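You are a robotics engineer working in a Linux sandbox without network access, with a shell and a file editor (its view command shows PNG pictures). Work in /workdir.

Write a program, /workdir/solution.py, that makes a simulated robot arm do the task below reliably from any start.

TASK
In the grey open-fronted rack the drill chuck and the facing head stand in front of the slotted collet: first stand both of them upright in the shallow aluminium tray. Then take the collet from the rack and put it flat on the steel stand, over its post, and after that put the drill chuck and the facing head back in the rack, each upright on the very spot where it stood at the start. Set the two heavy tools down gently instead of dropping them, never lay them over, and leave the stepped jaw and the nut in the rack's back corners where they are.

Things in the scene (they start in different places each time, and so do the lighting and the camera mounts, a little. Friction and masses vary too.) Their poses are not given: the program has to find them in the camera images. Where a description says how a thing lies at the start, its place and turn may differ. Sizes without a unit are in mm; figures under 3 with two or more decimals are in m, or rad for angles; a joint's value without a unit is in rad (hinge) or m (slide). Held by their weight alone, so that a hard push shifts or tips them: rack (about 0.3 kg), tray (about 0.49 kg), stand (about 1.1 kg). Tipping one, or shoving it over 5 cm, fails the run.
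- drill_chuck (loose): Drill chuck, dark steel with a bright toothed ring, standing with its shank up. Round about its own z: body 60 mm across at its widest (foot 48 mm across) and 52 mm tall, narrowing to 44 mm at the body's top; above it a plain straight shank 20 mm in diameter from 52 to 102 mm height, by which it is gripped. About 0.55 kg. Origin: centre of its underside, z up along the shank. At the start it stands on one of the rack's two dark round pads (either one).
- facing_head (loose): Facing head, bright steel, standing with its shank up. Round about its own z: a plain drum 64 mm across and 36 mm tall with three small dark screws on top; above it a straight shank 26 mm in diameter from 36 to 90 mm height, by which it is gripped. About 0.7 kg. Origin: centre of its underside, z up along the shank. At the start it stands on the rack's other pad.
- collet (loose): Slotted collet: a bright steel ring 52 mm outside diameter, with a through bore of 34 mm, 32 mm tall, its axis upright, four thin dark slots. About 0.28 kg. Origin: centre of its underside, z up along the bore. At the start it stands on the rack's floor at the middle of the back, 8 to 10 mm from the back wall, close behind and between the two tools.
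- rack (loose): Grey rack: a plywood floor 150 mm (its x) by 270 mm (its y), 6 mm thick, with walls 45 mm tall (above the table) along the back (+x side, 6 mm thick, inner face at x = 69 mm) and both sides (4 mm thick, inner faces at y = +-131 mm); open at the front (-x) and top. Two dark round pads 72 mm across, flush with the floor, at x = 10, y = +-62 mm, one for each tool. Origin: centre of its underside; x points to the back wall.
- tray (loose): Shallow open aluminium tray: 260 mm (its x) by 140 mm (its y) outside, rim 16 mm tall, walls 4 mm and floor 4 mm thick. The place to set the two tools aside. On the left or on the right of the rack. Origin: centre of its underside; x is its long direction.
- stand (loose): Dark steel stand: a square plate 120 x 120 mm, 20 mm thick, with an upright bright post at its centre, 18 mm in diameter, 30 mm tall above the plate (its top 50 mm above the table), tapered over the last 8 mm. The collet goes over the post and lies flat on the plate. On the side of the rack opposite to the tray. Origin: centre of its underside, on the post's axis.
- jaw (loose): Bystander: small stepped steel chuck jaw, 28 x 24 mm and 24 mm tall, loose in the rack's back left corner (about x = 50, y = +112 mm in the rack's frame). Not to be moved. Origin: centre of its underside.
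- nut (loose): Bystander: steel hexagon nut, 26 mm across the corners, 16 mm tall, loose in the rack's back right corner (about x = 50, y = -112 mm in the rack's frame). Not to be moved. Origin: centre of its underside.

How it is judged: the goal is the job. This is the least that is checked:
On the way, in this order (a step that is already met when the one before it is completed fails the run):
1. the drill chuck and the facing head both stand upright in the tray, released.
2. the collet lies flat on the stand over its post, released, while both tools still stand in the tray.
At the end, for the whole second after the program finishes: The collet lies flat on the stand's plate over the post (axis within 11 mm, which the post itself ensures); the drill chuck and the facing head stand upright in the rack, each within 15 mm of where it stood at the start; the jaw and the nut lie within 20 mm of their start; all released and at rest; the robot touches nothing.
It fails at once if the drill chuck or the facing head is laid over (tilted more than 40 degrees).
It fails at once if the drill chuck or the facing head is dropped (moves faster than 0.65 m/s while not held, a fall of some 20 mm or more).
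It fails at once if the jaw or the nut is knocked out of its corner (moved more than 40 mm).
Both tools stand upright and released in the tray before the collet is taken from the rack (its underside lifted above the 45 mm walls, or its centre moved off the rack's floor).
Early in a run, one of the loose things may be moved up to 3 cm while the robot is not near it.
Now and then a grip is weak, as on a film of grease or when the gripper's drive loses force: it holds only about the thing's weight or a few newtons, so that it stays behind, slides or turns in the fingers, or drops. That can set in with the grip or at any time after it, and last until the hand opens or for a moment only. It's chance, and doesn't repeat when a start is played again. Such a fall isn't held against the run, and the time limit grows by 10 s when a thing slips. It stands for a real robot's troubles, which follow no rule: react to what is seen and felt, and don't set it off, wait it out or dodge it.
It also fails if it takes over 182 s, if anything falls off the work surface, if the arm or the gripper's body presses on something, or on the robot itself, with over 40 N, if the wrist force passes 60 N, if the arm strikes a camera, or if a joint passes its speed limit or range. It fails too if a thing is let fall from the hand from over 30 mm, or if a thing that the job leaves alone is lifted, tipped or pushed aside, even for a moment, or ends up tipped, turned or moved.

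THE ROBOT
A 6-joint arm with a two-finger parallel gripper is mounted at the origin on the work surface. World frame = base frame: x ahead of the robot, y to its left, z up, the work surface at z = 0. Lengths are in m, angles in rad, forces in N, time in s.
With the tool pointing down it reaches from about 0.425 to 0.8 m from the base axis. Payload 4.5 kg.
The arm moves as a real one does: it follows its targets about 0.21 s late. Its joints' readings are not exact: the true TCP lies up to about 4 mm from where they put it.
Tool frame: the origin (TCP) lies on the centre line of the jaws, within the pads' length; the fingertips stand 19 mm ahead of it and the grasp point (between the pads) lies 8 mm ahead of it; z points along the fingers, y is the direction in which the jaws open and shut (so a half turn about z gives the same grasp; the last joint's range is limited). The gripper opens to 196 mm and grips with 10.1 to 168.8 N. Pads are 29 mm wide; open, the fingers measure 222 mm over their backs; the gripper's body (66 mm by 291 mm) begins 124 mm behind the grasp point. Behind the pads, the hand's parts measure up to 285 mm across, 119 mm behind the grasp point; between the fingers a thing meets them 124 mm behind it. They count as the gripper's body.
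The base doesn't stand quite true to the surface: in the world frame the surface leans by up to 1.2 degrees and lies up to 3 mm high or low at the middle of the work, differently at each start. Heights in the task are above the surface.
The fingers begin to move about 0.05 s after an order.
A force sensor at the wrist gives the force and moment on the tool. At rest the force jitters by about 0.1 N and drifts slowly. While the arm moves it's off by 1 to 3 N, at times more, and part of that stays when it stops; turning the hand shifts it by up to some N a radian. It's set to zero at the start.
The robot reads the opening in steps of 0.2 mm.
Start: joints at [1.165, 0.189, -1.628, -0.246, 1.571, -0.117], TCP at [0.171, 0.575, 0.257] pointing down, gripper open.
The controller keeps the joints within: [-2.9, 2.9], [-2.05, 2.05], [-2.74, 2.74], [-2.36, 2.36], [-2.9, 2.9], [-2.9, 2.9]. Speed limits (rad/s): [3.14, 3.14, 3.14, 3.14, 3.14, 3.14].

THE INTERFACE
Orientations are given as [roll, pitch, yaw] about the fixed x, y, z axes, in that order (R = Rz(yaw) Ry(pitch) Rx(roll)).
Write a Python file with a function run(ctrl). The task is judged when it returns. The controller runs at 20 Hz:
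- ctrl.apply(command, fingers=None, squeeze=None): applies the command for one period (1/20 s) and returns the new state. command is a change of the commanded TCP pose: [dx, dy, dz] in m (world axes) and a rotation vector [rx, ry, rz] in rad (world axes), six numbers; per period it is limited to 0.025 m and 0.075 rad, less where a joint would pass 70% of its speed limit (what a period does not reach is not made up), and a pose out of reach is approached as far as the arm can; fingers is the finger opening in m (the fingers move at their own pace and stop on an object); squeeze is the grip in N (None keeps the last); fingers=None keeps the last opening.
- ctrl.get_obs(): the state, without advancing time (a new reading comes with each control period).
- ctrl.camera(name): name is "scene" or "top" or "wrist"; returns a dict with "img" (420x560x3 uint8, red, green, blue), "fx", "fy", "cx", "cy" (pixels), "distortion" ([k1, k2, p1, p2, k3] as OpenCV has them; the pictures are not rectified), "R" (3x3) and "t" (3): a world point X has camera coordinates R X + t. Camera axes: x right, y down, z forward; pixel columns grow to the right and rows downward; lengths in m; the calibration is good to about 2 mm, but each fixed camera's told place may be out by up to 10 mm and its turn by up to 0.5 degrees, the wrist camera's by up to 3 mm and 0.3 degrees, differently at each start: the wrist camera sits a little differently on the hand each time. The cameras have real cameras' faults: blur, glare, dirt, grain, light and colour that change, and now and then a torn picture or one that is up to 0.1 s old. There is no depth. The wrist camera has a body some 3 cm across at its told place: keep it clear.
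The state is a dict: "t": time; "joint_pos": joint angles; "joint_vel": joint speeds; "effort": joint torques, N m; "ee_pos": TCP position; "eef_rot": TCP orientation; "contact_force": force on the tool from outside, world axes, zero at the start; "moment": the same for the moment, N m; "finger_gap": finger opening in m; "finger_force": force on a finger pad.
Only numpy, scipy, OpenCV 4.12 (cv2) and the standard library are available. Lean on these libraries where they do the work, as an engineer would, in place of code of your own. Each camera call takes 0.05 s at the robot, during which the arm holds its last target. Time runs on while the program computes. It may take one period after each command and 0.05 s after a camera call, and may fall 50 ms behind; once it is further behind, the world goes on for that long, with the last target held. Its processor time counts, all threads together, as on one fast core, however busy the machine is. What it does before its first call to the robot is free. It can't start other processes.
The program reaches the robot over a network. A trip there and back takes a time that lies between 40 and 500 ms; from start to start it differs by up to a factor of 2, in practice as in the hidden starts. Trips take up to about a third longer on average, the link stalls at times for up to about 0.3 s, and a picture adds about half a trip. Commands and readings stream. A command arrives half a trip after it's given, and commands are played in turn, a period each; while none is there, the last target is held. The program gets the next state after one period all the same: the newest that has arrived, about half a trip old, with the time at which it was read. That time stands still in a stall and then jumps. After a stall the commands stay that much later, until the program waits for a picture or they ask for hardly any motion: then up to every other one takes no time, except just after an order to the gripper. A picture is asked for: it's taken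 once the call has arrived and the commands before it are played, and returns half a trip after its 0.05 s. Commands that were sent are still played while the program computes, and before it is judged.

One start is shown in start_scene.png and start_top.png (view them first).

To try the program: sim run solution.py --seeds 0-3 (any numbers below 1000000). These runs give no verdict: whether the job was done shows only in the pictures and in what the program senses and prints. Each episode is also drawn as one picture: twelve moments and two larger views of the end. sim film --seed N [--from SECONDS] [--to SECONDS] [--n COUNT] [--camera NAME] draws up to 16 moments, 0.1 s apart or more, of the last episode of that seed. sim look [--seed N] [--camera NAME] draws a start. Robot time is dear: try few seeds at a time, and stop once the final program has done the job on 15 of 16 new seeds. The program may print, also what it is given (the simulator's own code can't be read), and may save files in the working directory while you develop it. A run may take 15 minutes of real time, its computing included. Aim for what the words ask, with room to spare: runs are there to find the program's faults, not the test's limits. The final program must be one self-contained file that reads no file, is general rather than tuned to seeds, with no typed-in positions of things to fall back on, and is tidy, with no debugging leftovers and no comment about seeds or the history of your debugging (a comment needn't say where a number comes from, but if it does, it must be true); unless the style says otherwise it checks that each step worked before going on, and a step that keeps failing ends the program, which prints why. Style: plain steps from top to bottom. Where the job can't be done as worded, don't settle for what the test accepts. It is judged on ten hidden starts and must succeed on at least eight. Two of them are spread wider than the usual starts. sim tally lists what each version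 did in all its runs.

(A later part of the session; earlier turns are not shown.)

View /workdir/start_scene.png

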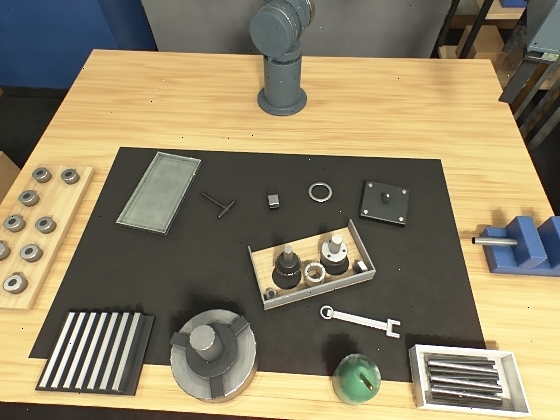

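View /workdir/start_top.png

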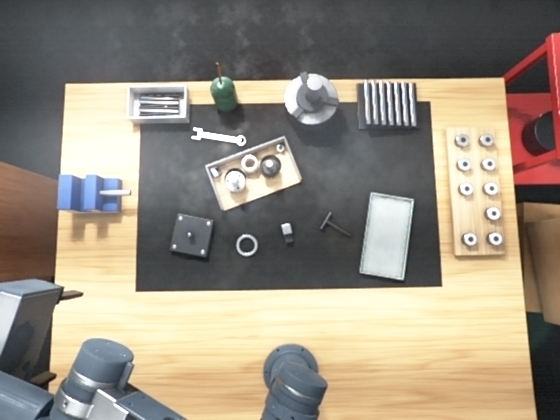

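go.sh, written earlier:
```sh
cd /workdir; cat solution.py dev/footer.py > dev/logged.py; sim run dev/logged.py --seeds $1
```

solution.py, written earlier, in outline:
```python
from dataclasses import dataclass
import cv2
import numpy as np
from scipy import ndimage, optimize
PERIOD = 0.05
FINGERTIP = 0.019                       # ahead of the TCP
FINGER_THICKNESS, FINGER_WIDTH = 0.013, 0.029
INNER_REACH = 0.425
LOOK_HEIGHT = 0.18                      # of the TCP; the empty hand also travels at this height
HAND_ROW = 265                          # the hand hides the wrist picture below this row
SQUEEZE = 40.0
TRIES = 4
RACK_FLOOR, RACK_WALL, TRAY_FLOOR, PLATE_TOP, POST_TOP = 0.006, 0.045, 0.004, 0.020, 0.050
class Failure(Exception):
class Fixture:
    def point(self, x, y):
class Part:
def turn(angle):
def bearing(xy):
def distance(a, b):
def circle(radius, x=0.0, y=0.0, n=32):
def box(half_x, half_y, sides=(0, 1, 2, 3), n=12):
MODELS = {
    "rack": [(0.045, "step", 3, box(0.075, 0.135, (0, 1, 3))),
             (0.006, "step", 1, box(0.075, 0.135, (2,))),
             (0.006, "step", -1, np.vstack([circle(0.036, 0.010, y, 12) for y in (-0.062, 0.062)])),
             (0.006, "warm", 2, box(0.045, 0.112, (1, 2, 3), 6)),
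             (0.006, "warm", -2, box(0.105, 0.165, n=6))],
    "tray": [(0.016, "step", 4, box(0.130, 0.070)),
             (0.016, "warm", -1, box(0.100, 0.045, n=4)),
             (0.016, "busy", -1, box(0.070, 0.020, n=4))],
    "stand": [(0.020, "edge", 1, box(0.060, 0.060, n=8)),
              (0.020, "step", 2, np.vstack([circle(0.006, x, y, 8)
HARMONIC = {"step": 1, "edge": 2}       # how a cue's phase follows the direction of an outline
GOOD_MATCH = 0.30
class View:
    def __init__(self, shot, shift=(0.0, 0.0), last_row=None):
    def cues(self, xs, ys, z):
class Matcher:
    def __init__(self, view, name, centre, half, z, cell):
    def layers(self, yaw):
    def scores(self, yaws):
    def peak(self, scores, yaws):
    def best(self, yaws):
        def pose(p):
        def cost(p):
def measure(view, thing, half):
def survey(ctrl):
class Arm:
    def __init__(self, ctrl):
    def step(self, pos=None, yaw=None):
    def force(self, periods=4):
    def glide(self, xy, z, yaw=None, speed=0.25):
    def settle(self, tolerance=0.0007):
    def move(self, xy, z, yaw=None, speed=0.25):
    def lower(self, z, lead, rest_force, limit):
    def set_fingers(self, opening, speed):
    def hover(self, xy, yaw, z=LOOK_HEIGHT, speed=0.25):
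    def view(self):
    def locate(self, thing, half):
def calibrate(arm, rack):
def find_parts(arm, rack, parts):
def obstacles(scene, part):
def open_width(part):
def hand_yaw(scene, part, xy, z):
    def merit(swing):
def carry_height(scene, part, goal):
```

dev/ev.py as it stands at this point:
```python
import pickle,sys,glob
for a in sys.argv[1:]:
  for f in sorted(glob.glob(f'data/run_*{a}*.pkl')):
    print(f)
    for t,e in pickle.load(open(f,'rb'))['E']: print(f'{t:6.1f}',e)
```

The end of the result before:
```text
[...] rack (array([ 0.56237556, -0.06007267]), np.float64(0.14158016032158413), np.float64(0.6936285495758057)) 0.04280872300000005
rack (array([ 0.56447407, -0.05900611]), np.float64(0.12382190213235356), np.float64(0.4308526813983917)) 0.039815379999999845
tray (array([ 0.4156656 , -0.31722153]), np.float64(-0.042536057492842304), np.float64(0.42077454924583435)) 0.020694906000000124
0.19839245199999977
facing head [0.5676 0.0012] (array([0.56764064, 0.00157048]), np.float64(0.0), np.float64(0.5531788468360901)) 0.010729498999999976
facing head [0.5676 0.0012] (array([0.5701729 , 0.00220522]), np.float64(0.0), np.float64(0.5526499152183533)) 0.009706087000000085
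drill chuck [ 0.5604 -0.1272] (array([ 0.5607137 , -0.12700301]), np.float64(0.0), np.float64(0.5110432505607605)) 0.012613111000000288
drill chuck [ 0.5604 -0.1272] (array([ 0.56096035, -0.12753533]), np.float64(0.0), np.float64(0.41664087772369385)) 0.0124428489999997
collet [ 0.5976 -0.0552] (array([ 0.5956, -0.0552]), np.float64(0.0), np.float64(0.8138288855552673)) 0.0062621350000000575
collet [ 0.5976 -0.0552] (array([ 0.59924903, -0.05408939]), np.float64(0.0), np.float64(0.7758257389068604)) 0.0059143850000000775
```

```bash
cd /workdir; time bash dev/go.sh 1; python3 dev/ev.py 000
```

```text
seed 1: ran (60.76 s, 1.18 s of it while the program computed)
  peaks (forces smoothed over 0.04 s; joint_speed as a share of its limit): {'wrist_N': 39.49, 'joint_speed': 0.46}
  printed:
    [47.5] Trying again: the fingers met something on the way to the facing head.
    [52.2] Trying again: the fingers met something on the way to the facing head.
    [56.9] Trying again: the fingers met something on the way to the facing head.
    [58.8] Stopped: the facing head is still not in its place after 4 tries.
    data/run_000_014c.pkl
seed 1 drawn, picture: /workdir/pics/film_2_1.png
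1 run
data/run_000_014c.pkl
   0.0 > survey 
   0.0 = [Fixture(name='rack', xy=array([ 0.558, -0.048]), yaw=np.float64(0.17453292519943295), z=0.0), Fixture(name='tray', xy=array([ 0.418, -0.292]), yaw=np.float64(-0.03490658503988659), z=0.0), Fixture(name='stand', xy=array([0.523, 0.417]), yaw=np.float64(0.05235987755982989), z=0.0)]
   0.0 > calibrate  rack
   4.8 measure 3 rack [ 0.5623 -0.0628] d [  4.325  -14.8003] yaw 0.151 score 0.59
   4.8 measure 4 rack [ 0.5624 -0.0628] d [  4.3776 -14.7877] yaw 0.149 score 0.59
   8.1 measure 5 rack [ 0.5652 -0.0597] d [2.8362 3.0623] yaw 0.130 score 0.57
   8.1 measure 6 rack [ 0.5652 -0.0598] d [2.8727 2.9782] yaw 0.129 score 0.57
  10.1 measure 7 rack [ 0.5632 -0.0602] d [-2.0422 -0.4396] yaw 0.143 score 0.65
  10.1 measure 8 rack [ 0.5636 -0.06  ] d [-1.5667 -0.2614] yaw 0.138 score 0.65
  10.1 camera_error [ 1.7258 -1.4835]
  10.1 > find_parts  rack 
  10.1 [('facing head', array([ 0.5682, -0.0031])), ('drill chuck', array([ 0.5622, -0.1291])), ('collet', array([ 0.5994, -0.0571]))]
  12.6 measure 13 tray [ 0.4147 -0.3207] d [ -3.2607 -28.702 ] yaw -0.044 score 0.59
  12.6 measure 14 tray [ 0.4148 -0.321 ] d [ -3.1837 -28.9713] yaw -0.041 score 0.59
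  12.6 > transfer   drill chuck   
  14.3 measure 15 drill chuck [ 0.5631 -0.1311] d [ 0.8154 -1.9188] yaw 0.000 score 0.59
  14.3 measure 16 drill chuck [ 0.5625 -0.1304] d [ 0.2995 -1.2362] yaw 0.000 score 0.58
  14.3 > hand_yaw  drill chuck  
  14.3 = -0.22821027337204053
  14.3 > pick  drill chuck 
  18.2 z [ 0.5628 -0.1307  0.0912] [-0.8007 -0.4154  0.0416] 0.019188 0.085
  18.2 > carry_height  drill chuck 
  18.2 = 0.07
  19.1 > hand_yaw  drill chuck  
  19.1 = -0.7247158857288225
  21.2 > set_down  drill chuck  
  25.7 z [ 0.3604 -0.3191  0.0933] [-1.4066  1.8931  3.8261] 0.019188 None
  25.7 > let_go  drill chuck
  28.1 measure 17 drill chuck [ 0.3613 -0.3193] d [ 1.4601 -0.7278] yaw 0.000 score 0.70
  28.1 measure 18 drill chuck [ 0.3612 -0.3192] d [ 1.4229 -0.5799] yaw 0.000 score 0.70
  28.1 > transfer   facing head   
  30.2 measure 19 facing head [0.5695 0.0003] d [1.2532 3.4546] yaw 0.000 score 0.51
  30.2 measure 20 facing head [0.57   0.0003] d [1.809  3.3961] yaw 0.000 score 0.50
  30.2 > hand_yaw  facing head  
  30.2 = 0.0005097862120687789
  30.2 > pick  facing head 
  34.4 z [ 0.5698 -0.0001  0.0792] [ 0.2053 -0.6183 -0.1671] 0.025272 0.073
  34.4 > carry_height  facing head 
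  34.4 = 0.07
  35.2 > hand_yaw  facing head  
  35.2 = -0.6024727240234632
  37.7 > set_down  facing head  
  42.5 z [ 0.47   -0.3232  0.0795] [-1.2253  0.9557 -4.2727] 0.025272 None
  42.5 > let_go  facing head
  45.0 measure 21 facing head [ 0.5019 -0.2993] d [32.2033 23.7748] yaw 0.000 score 0.45
  45.0 measure 22 facing head [ 0.5033 -0.2996] d [33.6109 23.4969] yaw 0.000 score 0.45
  45.0 > hand_yaw  facing head  
  45.0 = -0.5372680311318893
  45.0 > pick  facing head 
  47.5 Trying again: the fingers met something on the way to the facing head.
  47.5 > let_go  facing head
  49.5 measure 23 facing head [ 0.5062 -0.2952] d [3.5247 4.2494] yaw 0.000 score 0.49
  49.5 measure 24 facing head [ 0.5121 -0.2972] d [9.429  2.2631] yaw 0.000 score 0.51
  49.5 measure 25 facing head [ 0.5063 -0.2958] d [3.6158 3.6336] yaw 0.000 score 0.49
  49.5 > hand_yaw  facing head  
  49.5 = -0.5283735593286554
  49.5 > pick  facing head 
  52.2 Trying again: the fingers met something on the way to the facing head.
  52.2 > let_go  facing head
  54.2 measure 26 facing head [ 0.5062 -0.2959] d [ 0.0041 -0.3948] yaw 0.000 score 0.50
  54.2 measure 27 facing head [ 0.5119 -0.2977] d [ 5.6969 -2.2123] yaw 0.000 score 0.50
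  54.2 measure 28 facing head [ 0.5062 -0.2959] d [ 0.0337 -0.4231] yaw 0.000 score 0.50
  54.2 > hand_yaw  facing head  
  54.2 = -0.5289596312936375
  54.2 > pick  facing head 
  56.9 Trying again: the fingers met something on the way to the facing head.
  56.9 > let_go  facing head
  58.8 measure 29 facing head [ 0.5122 -0.2985] d [ 5.9906 -2.6026] yaw 0.000 score 0.51
  58.8 measure 30 facing head [ 0.512  -0.2963] d [ 5.7569 -0.4313] yaw 0.000 score 0.50
  58.8 measure 31 facing head [ 0.5122 -0.2984] d [ 5.957  -2.4663] yaw 0.000 score 0.51
  58.8 Stopped: the facing head is still not in its place after 4 tries.

real	0m58.825s
user	0m0.035s
sys	0m0.004s
```

```bash
cd /workdir; cat > dev/show.py <<'E'
import pickle,sys,glob; sys.path.insert(0,'.')
from solution import *
def load(a): return pickle.load(open(sorted(glob.glob(f'data/run_*{a}*.pkl'))[0],'rb'))
def tile(d,k,size=200,f=2):
    n,t,c=d['S'][k]; im=c['img'][...,::-1].copy(); ms=[m for m in d['M'] if m[0]==k]
    cx,cy=280,150; P=[]
    for _,b,r in ms[-1:]:
        for h,cu,w,p in MODELS[b[0]]:
            if cu in HARMONIC: P.append(cv2.projectPoints(np.c_[p[:,:2]@turn(r[1]).T+r[0],np.full(len(p),h+b[2])],cv2.Rodrigues(c['R'])[0],b[5],np.array([[c['fx'],0,c['cx']],[0,c['fy'],c['cy']],[0,0,1]]),c['distortion'])[0][:,0])
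    if P: P=np.vstack(P); cx,cy=P.mean(0)
    x0=int(np.clip(cx-size/2,0,560-size)); y0=int(np.clip(cy-size/2,0,420-size))
    im=cv2.resize(im[y0:y0+size,x0:x0+size],None,fx=f,fy=f,interpolation=cv2.INTER_CUBIC)
    for u in P: cv2.circle(im,tuple(int(round(a)) for a in (u-[x0,y0]+.5)*f-.5),1,(0,0,255),-1)
    cv2.putText(im,f'{k} t{t:.0f} '+(f'{ms[-1][1][0]} {ms[-1][2][2]:.2f}' if ms else ''),(3,14),0,.5,(0,255,0),1)
    return im
def sheet(T,n=4,fn='m.png'):
    T=T+[T[0]*0]*(-len(T)%n); cv2.imwrite(fn,np.vstack([np.hstack(T[i:i+n]) for i in range(0,len(T),n)]))
if __name__=='__main__':
    d=load(sys.argv[1]); sheet([tile(d,int(k),260,1.8) for k in sys.argv[2:]])
E
cat > dev/tr.py <<'E'
import sys; sys.path.insert(0,'dev')
from show import *
np.set_printoptions(precision=2,suppress=True,linewidth=170)
d=load(sys.argv[1]); p=np.array(d['L'][0][2]['ee_pos']); st=int(sys.argv[4]) if len(sys.argv)>4 else 1
for k,(c,f,o) in enumerate(d['L']):
    p=p+c[:3]
    if float(sys.argv[2])<=o['t']<=float(sys.argv[3]) and k%st==0: print(f"{o['t']:.2f} cz {p[2]*1000:.1f}",o['ee_pos']*1000,o['contact_force'],o['moment'],f"f {f*1000:.0f} gap {o['finger_gap']*1000:.1f} ff {o['finger_force']:.1f}")
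E
python3 dev/show.py 000 3 5 7 13 15 17 19 21; python3 dev/tr.py 000 16.5 19.3 2;python3 dev/tr.py 000 24.5 26.5; python3 dev/tr.py 000 41.8 43.5;python3 dev/tr.py 000 46.8 48.2
```

View /workdir/m.png

```text
16.52 cz 110.6 [ 562.91 -130.64  123.02] [-1.08  0.2  -0.31] [ 0.02  0.   -0.  ] f 42 gap 41.9 ff 0.0
16.62 cz 105.6 [ 562.9  -130.63  118.41] [-0.45  0.32  0.26] [ 0.02 -0.   -0.  ] f 42 gap 41.9 ff 0.0
16.73 cz 100.6 [ 562.91 -130.64  112.96] [-0.9   0.63  0.08] [ 0.02  0.   -0.  ] f 42 gap 41.9 ff 0.0
16.82 cz 95.6 [ 562.89 -130.65  108.01] [-0.87  0.44 -0.26] [ 0.03  0.   -0.  ] f 42 gap 41.9 ff 0.0
16.93 cz 91.1 [ 562.93 -130.63  102.98] [-0.38  0.16  0.31] [0.02 0.   0.01] f 42 gap 41.9 ff 0.0
17.02 cz 91.1 [ 562.88 -130.62   97.94] [-0.68  0.12  0.22] [ 0.01 -0.01 -0.01] f 42 gap 41.9 ff 0.0
17.12 cz 91.1 [ 562.75 -130.56   94.04] [-0.9   0.51 -0.42] [ 0.02  0.   -0.01] f 42 gap 41.9 ff 0.0
17.23 cz 91.1 [ 562.77 -130.58   92.27] [-0.83  0.55 -0.47] [ 0.01 -0.    0.  ] f 42 gap 41.9 ff 0.0
17.32 cz 91.1 [ 562.88 -130.62   91.67] [-0.81  0.27 -0.16] [ 0.02  0.   -0.  ] f 42 gap 41.9 ff 0.0
17.43 cz 91.1 [ 562.91 -130.63   91.43] [-0.73  0.23 -0.1 ] [ 0.02 -0.01 -0.01] f 37 gap 41.7 ff 0.0
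17.52 cz 91.1 [ 562.91 -130.64   91.31] [-0.57  0.23  0.16] [ 0.02 -0.   -0.01] f 32 gap 37.9 ff 0.0
17.62 cz 91.1 [ 562.88 -130.64   91.24] [-0.82  0.35  0.14] [ 0.02 -0.01 -0.01] f 27 gap 33.0 ff 0.0
17.72 cz 91.1 [ 562.88 -130.61   91.21] [-0.66  0.39  0.03] [ 0.03 -0.   -0.01] f 22 gap 28.5 ff 0.0
17.82 cz 91.1 [ 562.88 -130.62   91.2 ] [-0.82  0.35  0.  ] [ 0.03 -0.    0.  ] f 17 gap 23.6 ff 0.0
17.92 cz 91.1 [ 562.84 -130.71   91.17] [-0.63 -0.73 -0.1 ] [-0.28  0.01 -0.  ] f 12 gap 19.2 ff 40.1
18.02 cz 91.1 [ 562.84 -130.7    91.17] [-0.7  -0.41  0.01] [-0.19 -0.   -0.  ] f 10 gap 19.2 ff 40.0
18.12 cz 91.1 [ 562.85 -130.7    91.18] [-0.75 -0.44  0.05] [-0.19 -0.    0.  ] f 10 gap 19.2 ff 40.0
18.23 cz 91.1 [ 562.85 -130.7    91.17] [-0.8  -0.42  0.04] [-0.2  -0.01  0.  ] f 10 gap 19.2 ff 40.0
18.32 cz 94.7 [ 562.86 -130.7    91.18] [-0.84 -0.42  0.1 ] [-0.19 -0.01 -0.  ] f 0 gap 19.2 ff 40.0
18.42 cz 104.9 [ 562.78 -130.68   91.15] [-0.   -1.1   1.33] [-0.33 -0.24  0.  ] f 0 gap 19.2 ff 40.0
18.52 cz 119.2 [ 561.05 -130.05   92.56] [-1.9   0.64 -6.88] [ 0.07  0.15 -0.01] f 0 gap 19.2 ff 40.0
18.62 cz 134.4 [ 561.49 -130.21  100.88] [-1.05 -0.28 -6.07] [ 0.02  0.   -0.  ] f 0 gap 19.2 ff 40.0
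18.73 cz 147.0 [ 562.17 -130.46  113.17] [-0.55 -0.81 -4.9 ] [ 0.02  0.01 -0.  ] f 0 gap 19.2 ff 40.0
18.82 cz 154.2 [ 562.47 -130.56  126.66] [-0.65  0.11 -4.21] [ 0.02  0.02 -0.  ] f 0 gap 19.2 ff 40.0
18.93 cz 155.1 [ 562.7  -130.64  139.04] [-0.75  0.24 -3.43] [ 0.03  0.02 -0.  ] f 0 gap 19.2 ff 40.0
19.02 cz 155.1 [ 562.79 -130.68  147.59] [-1.03  0.24 -3.39] [ 0.02  0.03 -0.01] f 0 gap 19.2 ff 40.0
19.12 cz 155.1 [ 562.7  -130.64  151.78] [-1.12 -0.31 -4.54] [ 0.03  0.04 -0.02] f 0 gap 19.2 ff 40.0
19.22 cz 155.1 [ 562.56 -130.6   153.37] [-0.68 -0.02 -4.42] [ 0.03  0.03 -0.  ] f 0 gap 19.2 ff 40.0
24.52 cz 98.4 [ 359.88 -318.48  100.02] [-0.85  0.75 -4.85] [ 0.04  0.02 -0.  ] f 0 gap 19.2 ff 40.0
24.57 cz 98.1 [ 359.88 -318.49   99.72] [-1.13  0.48 -4.64] [ 0.03  0.01 -0.  ] f 0 gap 19.2 ff 40.0
24.62 cz 97.8 [ 359.88 -318.48   99.33] [-1.07  0.73 -4.88] [ 0.02  0.01 -0.  ] f 0 gap 19.2 ff 40.0
24.68 cz 97.4 [ 359.88 -318.48   99.03] [-0.86  0.65 -4.8 ] [ 0.03  0.02 -0.01] f 0 gap 19.2 ff 40.0
24.73 cz 97.1 [ 359.89 -318.51   98.76] [-0.8   0.75 -4.47] [ 0.03  0.01 -0.  ] f 0 gap 19.2 ff 40.0
24.77 cz 96.8 [ 359.89 -318.5    98.44] [-0.63  0.6  -4.63] [ 0.03  0.02 -0.01] f 0 gap 19.2 ff 40.0
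24.82 cz 96.5 [ 359.88 -318.49   98.16] [-0.96  0.61 -4.61] [ 0.02  0.01 -0.01] f 0 gap 19.2 ff 40.0
24.88 cz 96.2 [ 359.87 -318.5    97.8 ] [-0.99  0.39 -4.52] [ 0.03  0.02 -0.  ] f 0 gap 19.2 ff 40.0
24.93 cz 95.9 [ 359.88 -318.51   97.49] [-0.94  0.54 -4.65] [ 0.03  0.01 -0.01] f 0 gap 19.2 ff 40.0
24.98 cz 95.6 [ 359.89 -318.49   97.19] [-0.82  0.36 -4.91] [ 0.03  0.01 -0.02] f 0 gap 19.2 ff 40.0
25.02 cz 95.3 [ 359.89 -318.5    96.89] [-0.67  0.49 -4.49] [ 0.03  0.02 -0.  ] f 0 gap 19.2 ff 40.0
25.07 cz 95.0 [ 359.89 -318.5    96.56] [-0.7   0.46 -4.44] [ 0.03  0.02 -0.  ] f 0 gap 19.2 ff 40.0
25.12 cz 94.6 [ 359.89 -318.49   96.25] [-0.74  0.57 -4.58] [ 0.04  0.01 -0.01] f 0 gap 19.2 ff 40.0
25.17 cz 94.3 [ 359.89 -318.5    95.99] [-0.77  0.51 -4.37] [ 0.03  0.02 -0.  ] f 0 gap 19.2 ff 40.0
25.23 cz 94.1 [ 359.89 -318.49   95.62] [-0.95  0.51 -4.41] [0.03 0.01 0.  ] f 0 gap 19.2 ff 40.0
25.27 cz 93.7 [ 359.9  -318.5    95.32] [-0.77  0.6  -4.3 ] [ 0.03  0.02 -0.  ] f 0 gap 19.2 ff 40.0
25.32 cz 93.4 [ 359.89 -318.52   95.02] [-0.63  0.59 -4.35] [0.03 0.02 0.  ] f 0 gap 19.2 ff 40.0
25.38 cz 93.1 [ 359.88 -318.49   94.69] [-1.02  0.7  -4.69] [ 0.03  0.02 -0.01] f 0 gap 19.2 ff 40.0
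25.43 cz 92.8 [ 359.89 -318.5    94.38] [-1.09  0.66 -4.34] [ 0.03  0.02 -0.01] f 0 gap 19.2 ff 40.0
25.48 cz 92.5 [ 359.89 -318.49   94.07] [-0.8   0.65 -4.5 ] [ 0.03  0.02 -0.01] f 0 gap 19.2 ff 40.0
25.52 cz 92.2 [ 359.9  -318.51   93.77] [-0.84  0.51 -4.69] [ 0.03  0.02 -0.  ] f 0 gap 19.2 ff 40.0
25.57 cz 91.8 [ 359.89 -318.5    93.45] [-0.97  0.59 -4.53] [ 0.03  0.03 -0.01] f 0 gap 19.2 ff 40.0
25.62 cz 91.5 [ 360.02 -318.66   93.34] [-1.11  0.3  -2.04] [ 0.04  0.13 -0.01] f 0 gap 19.2 ff 40.0
25.67 cz 91.4 [ 360.18 -318.86   93.32] [-1.1   1.62  1.07] [ 0.31  0.19 -0.01] f 0 gap 19.2 ff 40.0
25.73 cz 93.4 [ 360.38 -319.09   93.27] [-1.41  1.89  3.83] [ 0.37  0.29 -0.02] f 0 gap 19.2 ff 40.0
25.77 cz 93.4 [ 360.54 -319.24   93.2 ] [-1.76  2.45  6.46] [ 0.47  0.35 -0.02] f 23 gap 19.2 ff 40.0
25.82 cz 93.4 [ 360.59 -319.31   93.21] [-1.46  2.45  5.8 ] [ 0.5   0.25 -0.01] f 27 gap 19.4 ff 13.6
25.88 cz 93.4 [ 360.44 -319.16   93.05] [-0.14  0.48  0.7 ] [-0.01 -0.04 -0.01] f 31 gap 22.0 ff 0.0
25.92 cz 93.4 [ 360.2  -318.86   92.75] [-0.72  0.53  0.17] [ 0.01  0.   -0.  ] f 34 gap 24.8 ff 0.0
25.98 cz 93.4 [ 359.9  -318.5    92.48] [-0.71  0.71 -0.33] [ 0.03  0.   -0.01] f 38 gap 29.0 ff 0.0
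26.02 cz 93.4 [ 359.76 -318.33   92.47] [-0.58  0.51 -0.05] [ 0.03 -0.   -0.01] f 42 gap 32.8 ff 0.0
26.07 cz 93.4 [ 359.68 -318.22   92.53] [-0.4   0.31  0.11] [ 0.03 -0.01 -0.01] f 42 gap 36.5 ff 0.0
26.12 cz 93.4 [ 359.63 -318.19   92.63] [-0.6   0.47 -0.06] [ 0.02 -0.01 -0.  ] f 42 gap 40.0 ff 0.0
26.17 cz 93.4 [ 359.62 -318.19   92.73] [-0.74  0.39 -0.03] [ 0.01 -0.01 -0.  ] f 42 gap 41.2 ff 0.0
26.22 cz 93.4 [ 359.6  -318.16   92.81] [-0.65  0.43 -0.15] [ 0.02 -0.01  0.  ] f 42 gap 41.7 ff 0.0
26.27 cz 93.4 [ 359.64 -318.21   92.97] [-0.48  0.3  -0.01] [ 0.02 -0.01 -0.01] f 42 gap 41.9 ff 0.0
26.32 cz 93.4 [ 359.7  -318.28   93.1 ] [-0.45  0.47 -0.  ] [ 0.02 -0.01 -0.01] f 42 gap 41.9 ff 0.0
26.37 cz 93.4 [ 359.73 -318.33   93.17] [-0.68  0.44 -0.06] [ 0.02 -0.01 -0.02] f 42 gap 41.9 ff 0.0
26.43 cz 94.5 [ 359.78 -318.37   93.26] [-0.74  0.29 -0.09] [ 0.02 -0.   -0.01] f 42 gap 41.9 ff 0.0
26.48 cz 97.7 [ 359.8  -318.4    93.32] [-0.65  0.48 -0.16] [ 0.01 -0.01 -0.01] f 42 gap 41.9 ff 0.0
41.80 cz 81.6 [ 469.78 -322.98   83.24] [-1.16  0.3  -7.45] [ 0.02  0.03 -0.02] f 0 gap 25.3 ff 40.0
41.84 cz 81.3 [ 469.76 -322.97   82.95] [-1.11  0.26 -7.78] [ 0.03  0.04 -0.01] f 0 gap 25.3 ff 40.0
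41.90 cz 81.0 [ 469.77 -323.     82.62] [-1.09  0.31 -7.67] [ 0.03  0.05 -0.01] f 0 gap 25.3 ff 40.0
41.95 cz 80.7 [ 469.76 -322.98   82.29] [-1.15  0.39 -7.62] [ 0.03  0.05 -0.01] f 0 gap 25.3 ff 40.0
41.99 cz 80.4 [ 469.77 -322.98   82.03] [-1.06  0.63 -7.73] [ 0.03  0.04 -0.  ] f 0 gap 25.3 ff 40.0
42.04 cz 80.1 [ 469.77 -322.96   81.71] [-1.11  0.65 -7.62] [0.03 0.04 0.  ] f 0 gap 25.3 ff 40.0
42.10 cz 79.8 [ 469.76 -323.     81.37] [-1.08  0.31 -7.63] [ 0.03  0.04 -0.01] f 0 gap 25.3 ff 40.0
42.14 cz 79.5 [ 469.77 -322.98   81.11] [-1.25  0.37 -7.52] [ 0.03  0.03 -0.01] f 0 gap 25.3 ff 40.0
42.20 cz 79.2 [ 469.76 -322.99   80.74] [-1.06  0.29 -7.67] [ 0.02  0.04 -0.01] f 0 gap 25.3 ff 40.0
42.25 cz 78.8 [ 469.79 -322.99   80.46] [-1.12  0.39 -7.67] [ 0.03  0.04 -0.  ] f 0 gap 25.3 ff 40.0
42.30 cz 78.5 [ 469.78 -322.99   80.13] [-0.81  0.27 -7.72] [ 0.03  0.03 -0.01] f 0 gap 25.3 ff 40.0
42.34 cz 78.2 [ 469.76 -322.99   79.87] [-0.94  0.37 -7.53] [ 0.03  0.04 -0.  ] f 0 gap 25.3 ff 40.0
42.40 cz 77.9 [ 469.77 -322.98   79.52] [-1.6   1.67 -4.93] [ 0.32  0.13 -0.01] f 0 gap 25.3 ff 40.0
42.45 cz 79.6 [ 469.99 -323.17   79.5 ] [-1.23  0.96 -4.27] [ 0.11  0.16 -0.02] f 0 gap 25.3 ff 40.0
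42.50 cz 79.6 [ 470.16 -323.33   79.46] [-1.45  1.08 -2.43] [ 0.17  0.25 -0.03] f 29 gap 25.3 ff 40.0
42.55 cz 79.6 [ 470.24 -323.39   79.46] [-1.56  1.43 -2.49] [ 0.19  0.26 -0.02] f 33 gap 25.5 ff 12.6
42.59 cz 79.6 [ 470.24 -323.42   79.48] [-0.78  0.31  0.69] [-0.02 -0.03 -0.01] f 37 gap 27.6 ff 0.0
42.65 cz 79.6 [ 470.26 -323.42   79.5 ] [-1.09  0.54 -0.  ] [ 0.03  0.01 -0.  ] f 40 gap 31.6 ff 0.0
42.69 cz 79.6 [ 470.22 -323.37   79.45] [-0.85  0.37  0.52] [ 0.01 -0.02 -0.  ] f 44 gap 34.4 ff 0.0
42.75 cz 79.6 [ 469.99 -323.22   79.24] [-1.02  0.51  0.02] [ 0.03  0.   -0.  ] f 48 gap 38.8 ff 0.0
42.80 cz 79.6 [ 469.86 -323.08   79.16] [-0.96  0.15 -0.1 ] [ 0.04  0.01 -0.01] f 48 gap 42.6 ff 0.0
42.85 cz 79.6 [ 469.79 -323.02   79.18] [-1.15  0.08  0.01] [ 0.02 -0.   -0.01] f 48 gap 46.1 ff 0.0
42.90 cz 79.6 [ 469.76 -322.98   79.26] [-1.08  0.3  -0.13] [ 0.03 -0.   -0.01] f 48 gap 47.3 ff 0.0
42.95 cz 79.6 [ 469.73 -322.94   79.31] [-1.11  0.36 -0.01] [ 0.02 -0.01 -0.02] f 48 gap 47.7 ff 0.0
43.00 cz 79.6 [ 469.72 -322.94   79.39] [-0.99  0.16 -0.02] [ 0.03 -0.01 -0.02] f 48 gap 48.0 ff 0.0
43.05 cz 79.6 [ 469.71 -322.91   79.43] [-1.13  0.11 -0.04] [ 0.02 -0.01 -0.01] f 48 gap 48.0 ff 0.0
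43.10 cz 79.6 [ 469.73 -322.94   79.5 ] [-1.22  0.32 -0.04] [ 0.02  0.   -0.  ] f 48 gap 48.0 ff 0.0
43.15 cz 80.7 [ 469.76 -322.97   79.57] [-1.25  0.34  0.09] [ 0.01  0.   -0.01] f 48 gap 48.0 ff 0.0
43.20 cz 83.9 [ 469.76 -322.98   79.61] [-1.01  0.39 -0.08] [ 0.02 -0.01 -0.02] f 48 gap 48.0 ff 0.0
43.25 cz 89.2 [ 469.73 -322.96   79.69] [-1.09  0.42 -0.4 ] [ 0.02 -0.01 -0.01] f 48 gap 48.0 ff 0.0
43.30 cz 96.2 [ 469.65 -322.9    80.16] [-0.97  0.73 -0.8 ] [ 0.02 -0.02 -0.  ] f 48 gap 48.0 ff 0.0
43.35 cz 104.7 [ 469.56 -322.8    81.49] [-1.16  0.19 -1.09] [ 0.02 -0.01 -0.01] f 48 gap 48.0 ff 0.0
43.39 cz 114.3 [ 469.51 -322.77   83.56] [-1.16 -0.18 -1.24] [ 0.03 -0.   -0.  ] f 48 gap 48.0 ff 0.0
43.44 cz 124.6 [ 469.53 -322.78   87.37] [-1.23  0.61 -1.63] [ 0.02 -0.01 -0.  ] f 48 gap 48.0 ff 0.0
43.50 cz 135.1 [ 469.63 -322.87   93.73] [-0.67  0.46 -0.84] [ 0.02 -0.01 -0.  ] f 48 gap 48.0 ff 0.0
46.84 cz 131.1 [ 503.1  -299.68  143.39] [-0.54  0.43  0.06] [ 0.02 -0.   -0.01] f 48 gap 48.0 ff 0.0
46.89 cz 128.5 [ 502.95 -299.56  140.63] [-1.04  0.52 -0.2 ] [ 0.02  0.01 -0.  ] f 48 gap 48.0 ff 0.0
46.94 cz 125.7 [ 502.83 -299.49  138.06] [-1.49  1.06  0.24] [ 0.02  0.   -0.01] f 48 gap 48.0 ff 0.0
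46.99 cz 123.1 [ 502.8  -299.45  135.62] [-1.09  0.37  0.59] [ 0.02 -0.   -0.01] f 48 gap 48.0 ff 0.0
47.04 cz 120.7 [ 502.78 -299.44  133.15] [-1.14  0.65  0.37] [ 0.02 -0.   -0.01] f 48 gap 48.0 ff 0.0
47.09 cz 118.2 [ 502.79 -299.44  130.67] [-0.5   0.53  0.22] [ 0.02 -0.    0.01] f 48 gap 48.0 ff 0.0
47.13 cz 115.7 [ 502.78 -299.42  128.52] [-0.9   0.6  -0.01] [ 0.02 -0.01 -0.01] f 48 gap 48.0 ff 0.0
47.19 cz 113.6 [ 502.75 -299.42  125.57] [-1.01  0.38 -0.1 ] [ 0.02 -0.   -0.01] f 48 gap 48.0 ff 0.0
47.24 cz 110.7 [ 502.74 -299.41  123.05] [-0.84  0.47  0.5 ] [ 0.02  0.   -0.01] f 48 gap 48.0 ff 0.0
47.28 cz 108.1 [ 502.72 -299.38  120.97] [-1.01  0.7   0.43] [ 0.02 -0.   -0.01] f 48 gap 48.0 ff 0.0
47.34 cz 106.0 [ 502.75 -299.37  118.13] [-0.74  0.06  0.8 ] [ 0.02 -0.01 -0.01] f 48 gap 48.0 ff 0.0
47.39 cz 103.2 [ 502.75 -299.35  115.6 ] [-0.87 -0.22  0.33] [ 0.02 -0.01 -0.01] f 48 gap 48.0 ff 0.0
47.44 cz 100.7 [ 502.75 -299.35  113.09] [-0.83  0.01  0.67] [ 0.01 -0.01 -0.01] f 48 gap 48.0 ff 0.0
47.49 cz 98.2 [ 502.91 -299.48  110.86] [-8.14  7.88 30.39] [ 1.11  2.66 -0.27] f 48 gap 48.0 ff 20.2
47.54 cz 110.9 [ 504.64 -300.77  110.9 ] [-2.65  3.3  31.19] [ 0.13  1.46 -0.17] f 48 gap 48.0 ff 16.2
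47.59 cz 110.9 [ 506.08 -302.07  110.75] [-6.76  5.4  42.91] [ 0.52  2.64 -0.31] f 48 gap 48.0 ff 21.9
47.64 cz 110.9 [ 506.7  -302.68  110.79] [-5.73  4.21 35.09] [ 0.37  2.2  -0.27] f 48 gap 48.0 ff 17.2
47.69 cz 110.9 [ 506.46 -302.51  110.93] [ 4.1  -3.94 20.02] [-1.65 -0.96  0.19] f 48 gap 48.0 ff 9.9
47.74 cz 110.9 [ 505.82 -301.92  111.  ] [ 3.35 -1.69 15.58] [-1.08 -0.83  0.16] f 48 gap 48.0 ff 7.7
47.79 cz 110.9 [ 505.11 -301.33  111.03] [ 2.74 -1.38 12.33] [-0.91 -0.7   0.15] f 48 gap 48.0 ff 6.0
47.83 cz 110.9 [ 504.66 -300.95  111.05] [ 2.27 -1.65 10.63] [-0.82 -0.63  0.13] f 48 gap 48.0 ff 5.1
47.89 cz 112.1 [ 504.18 -300.56  111.04] [ 2.04 -1.38  8.86] [-0.74 -0.58  0.12] f 48 gap 48.0 ff 4.3
47.94 cz 115.6 [ 503.94 -300.35  111.08] [ 2.17 -1.59  7.84] [-0.71 -0.57  0.11] f 48 gap 48.0 ff 3.8
47.99 cz 121.1 [ 503.71 -300.15  111.09] [ 1.98 -1.54  5.94] [-0.65 -0.54  0.11] f 48 gap 48.0 ff 2.9
48.04 cz 128.2 [ 503.28 -299.75  111.21] [ 1.15 -0.84  1.75] [-0.31 -0.33  0.05] f 48 gap 48.0 ff 0.7
48.09 cz 136.6 [ 502.39 -298.92  111.61] [-0.45 -0.03 -1.64] [0.05 0.03 0.  ] f 48 gap 48.0 ff 0.0
48.14 cz 145.5 [ 501.85 -298.48  113.8 ] [-1.15  0.27 -2.34] [ 0.05  0.03 -0.  ] f 48 gap 48.0 ff 0.0
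48.18 cz 154.5 [ 501.88 -298.49  117.28] [-0.19  0.47 -2.17] [ 0.03  0.01 -0.01] f 48 gap 48.0 ff 0.0
```

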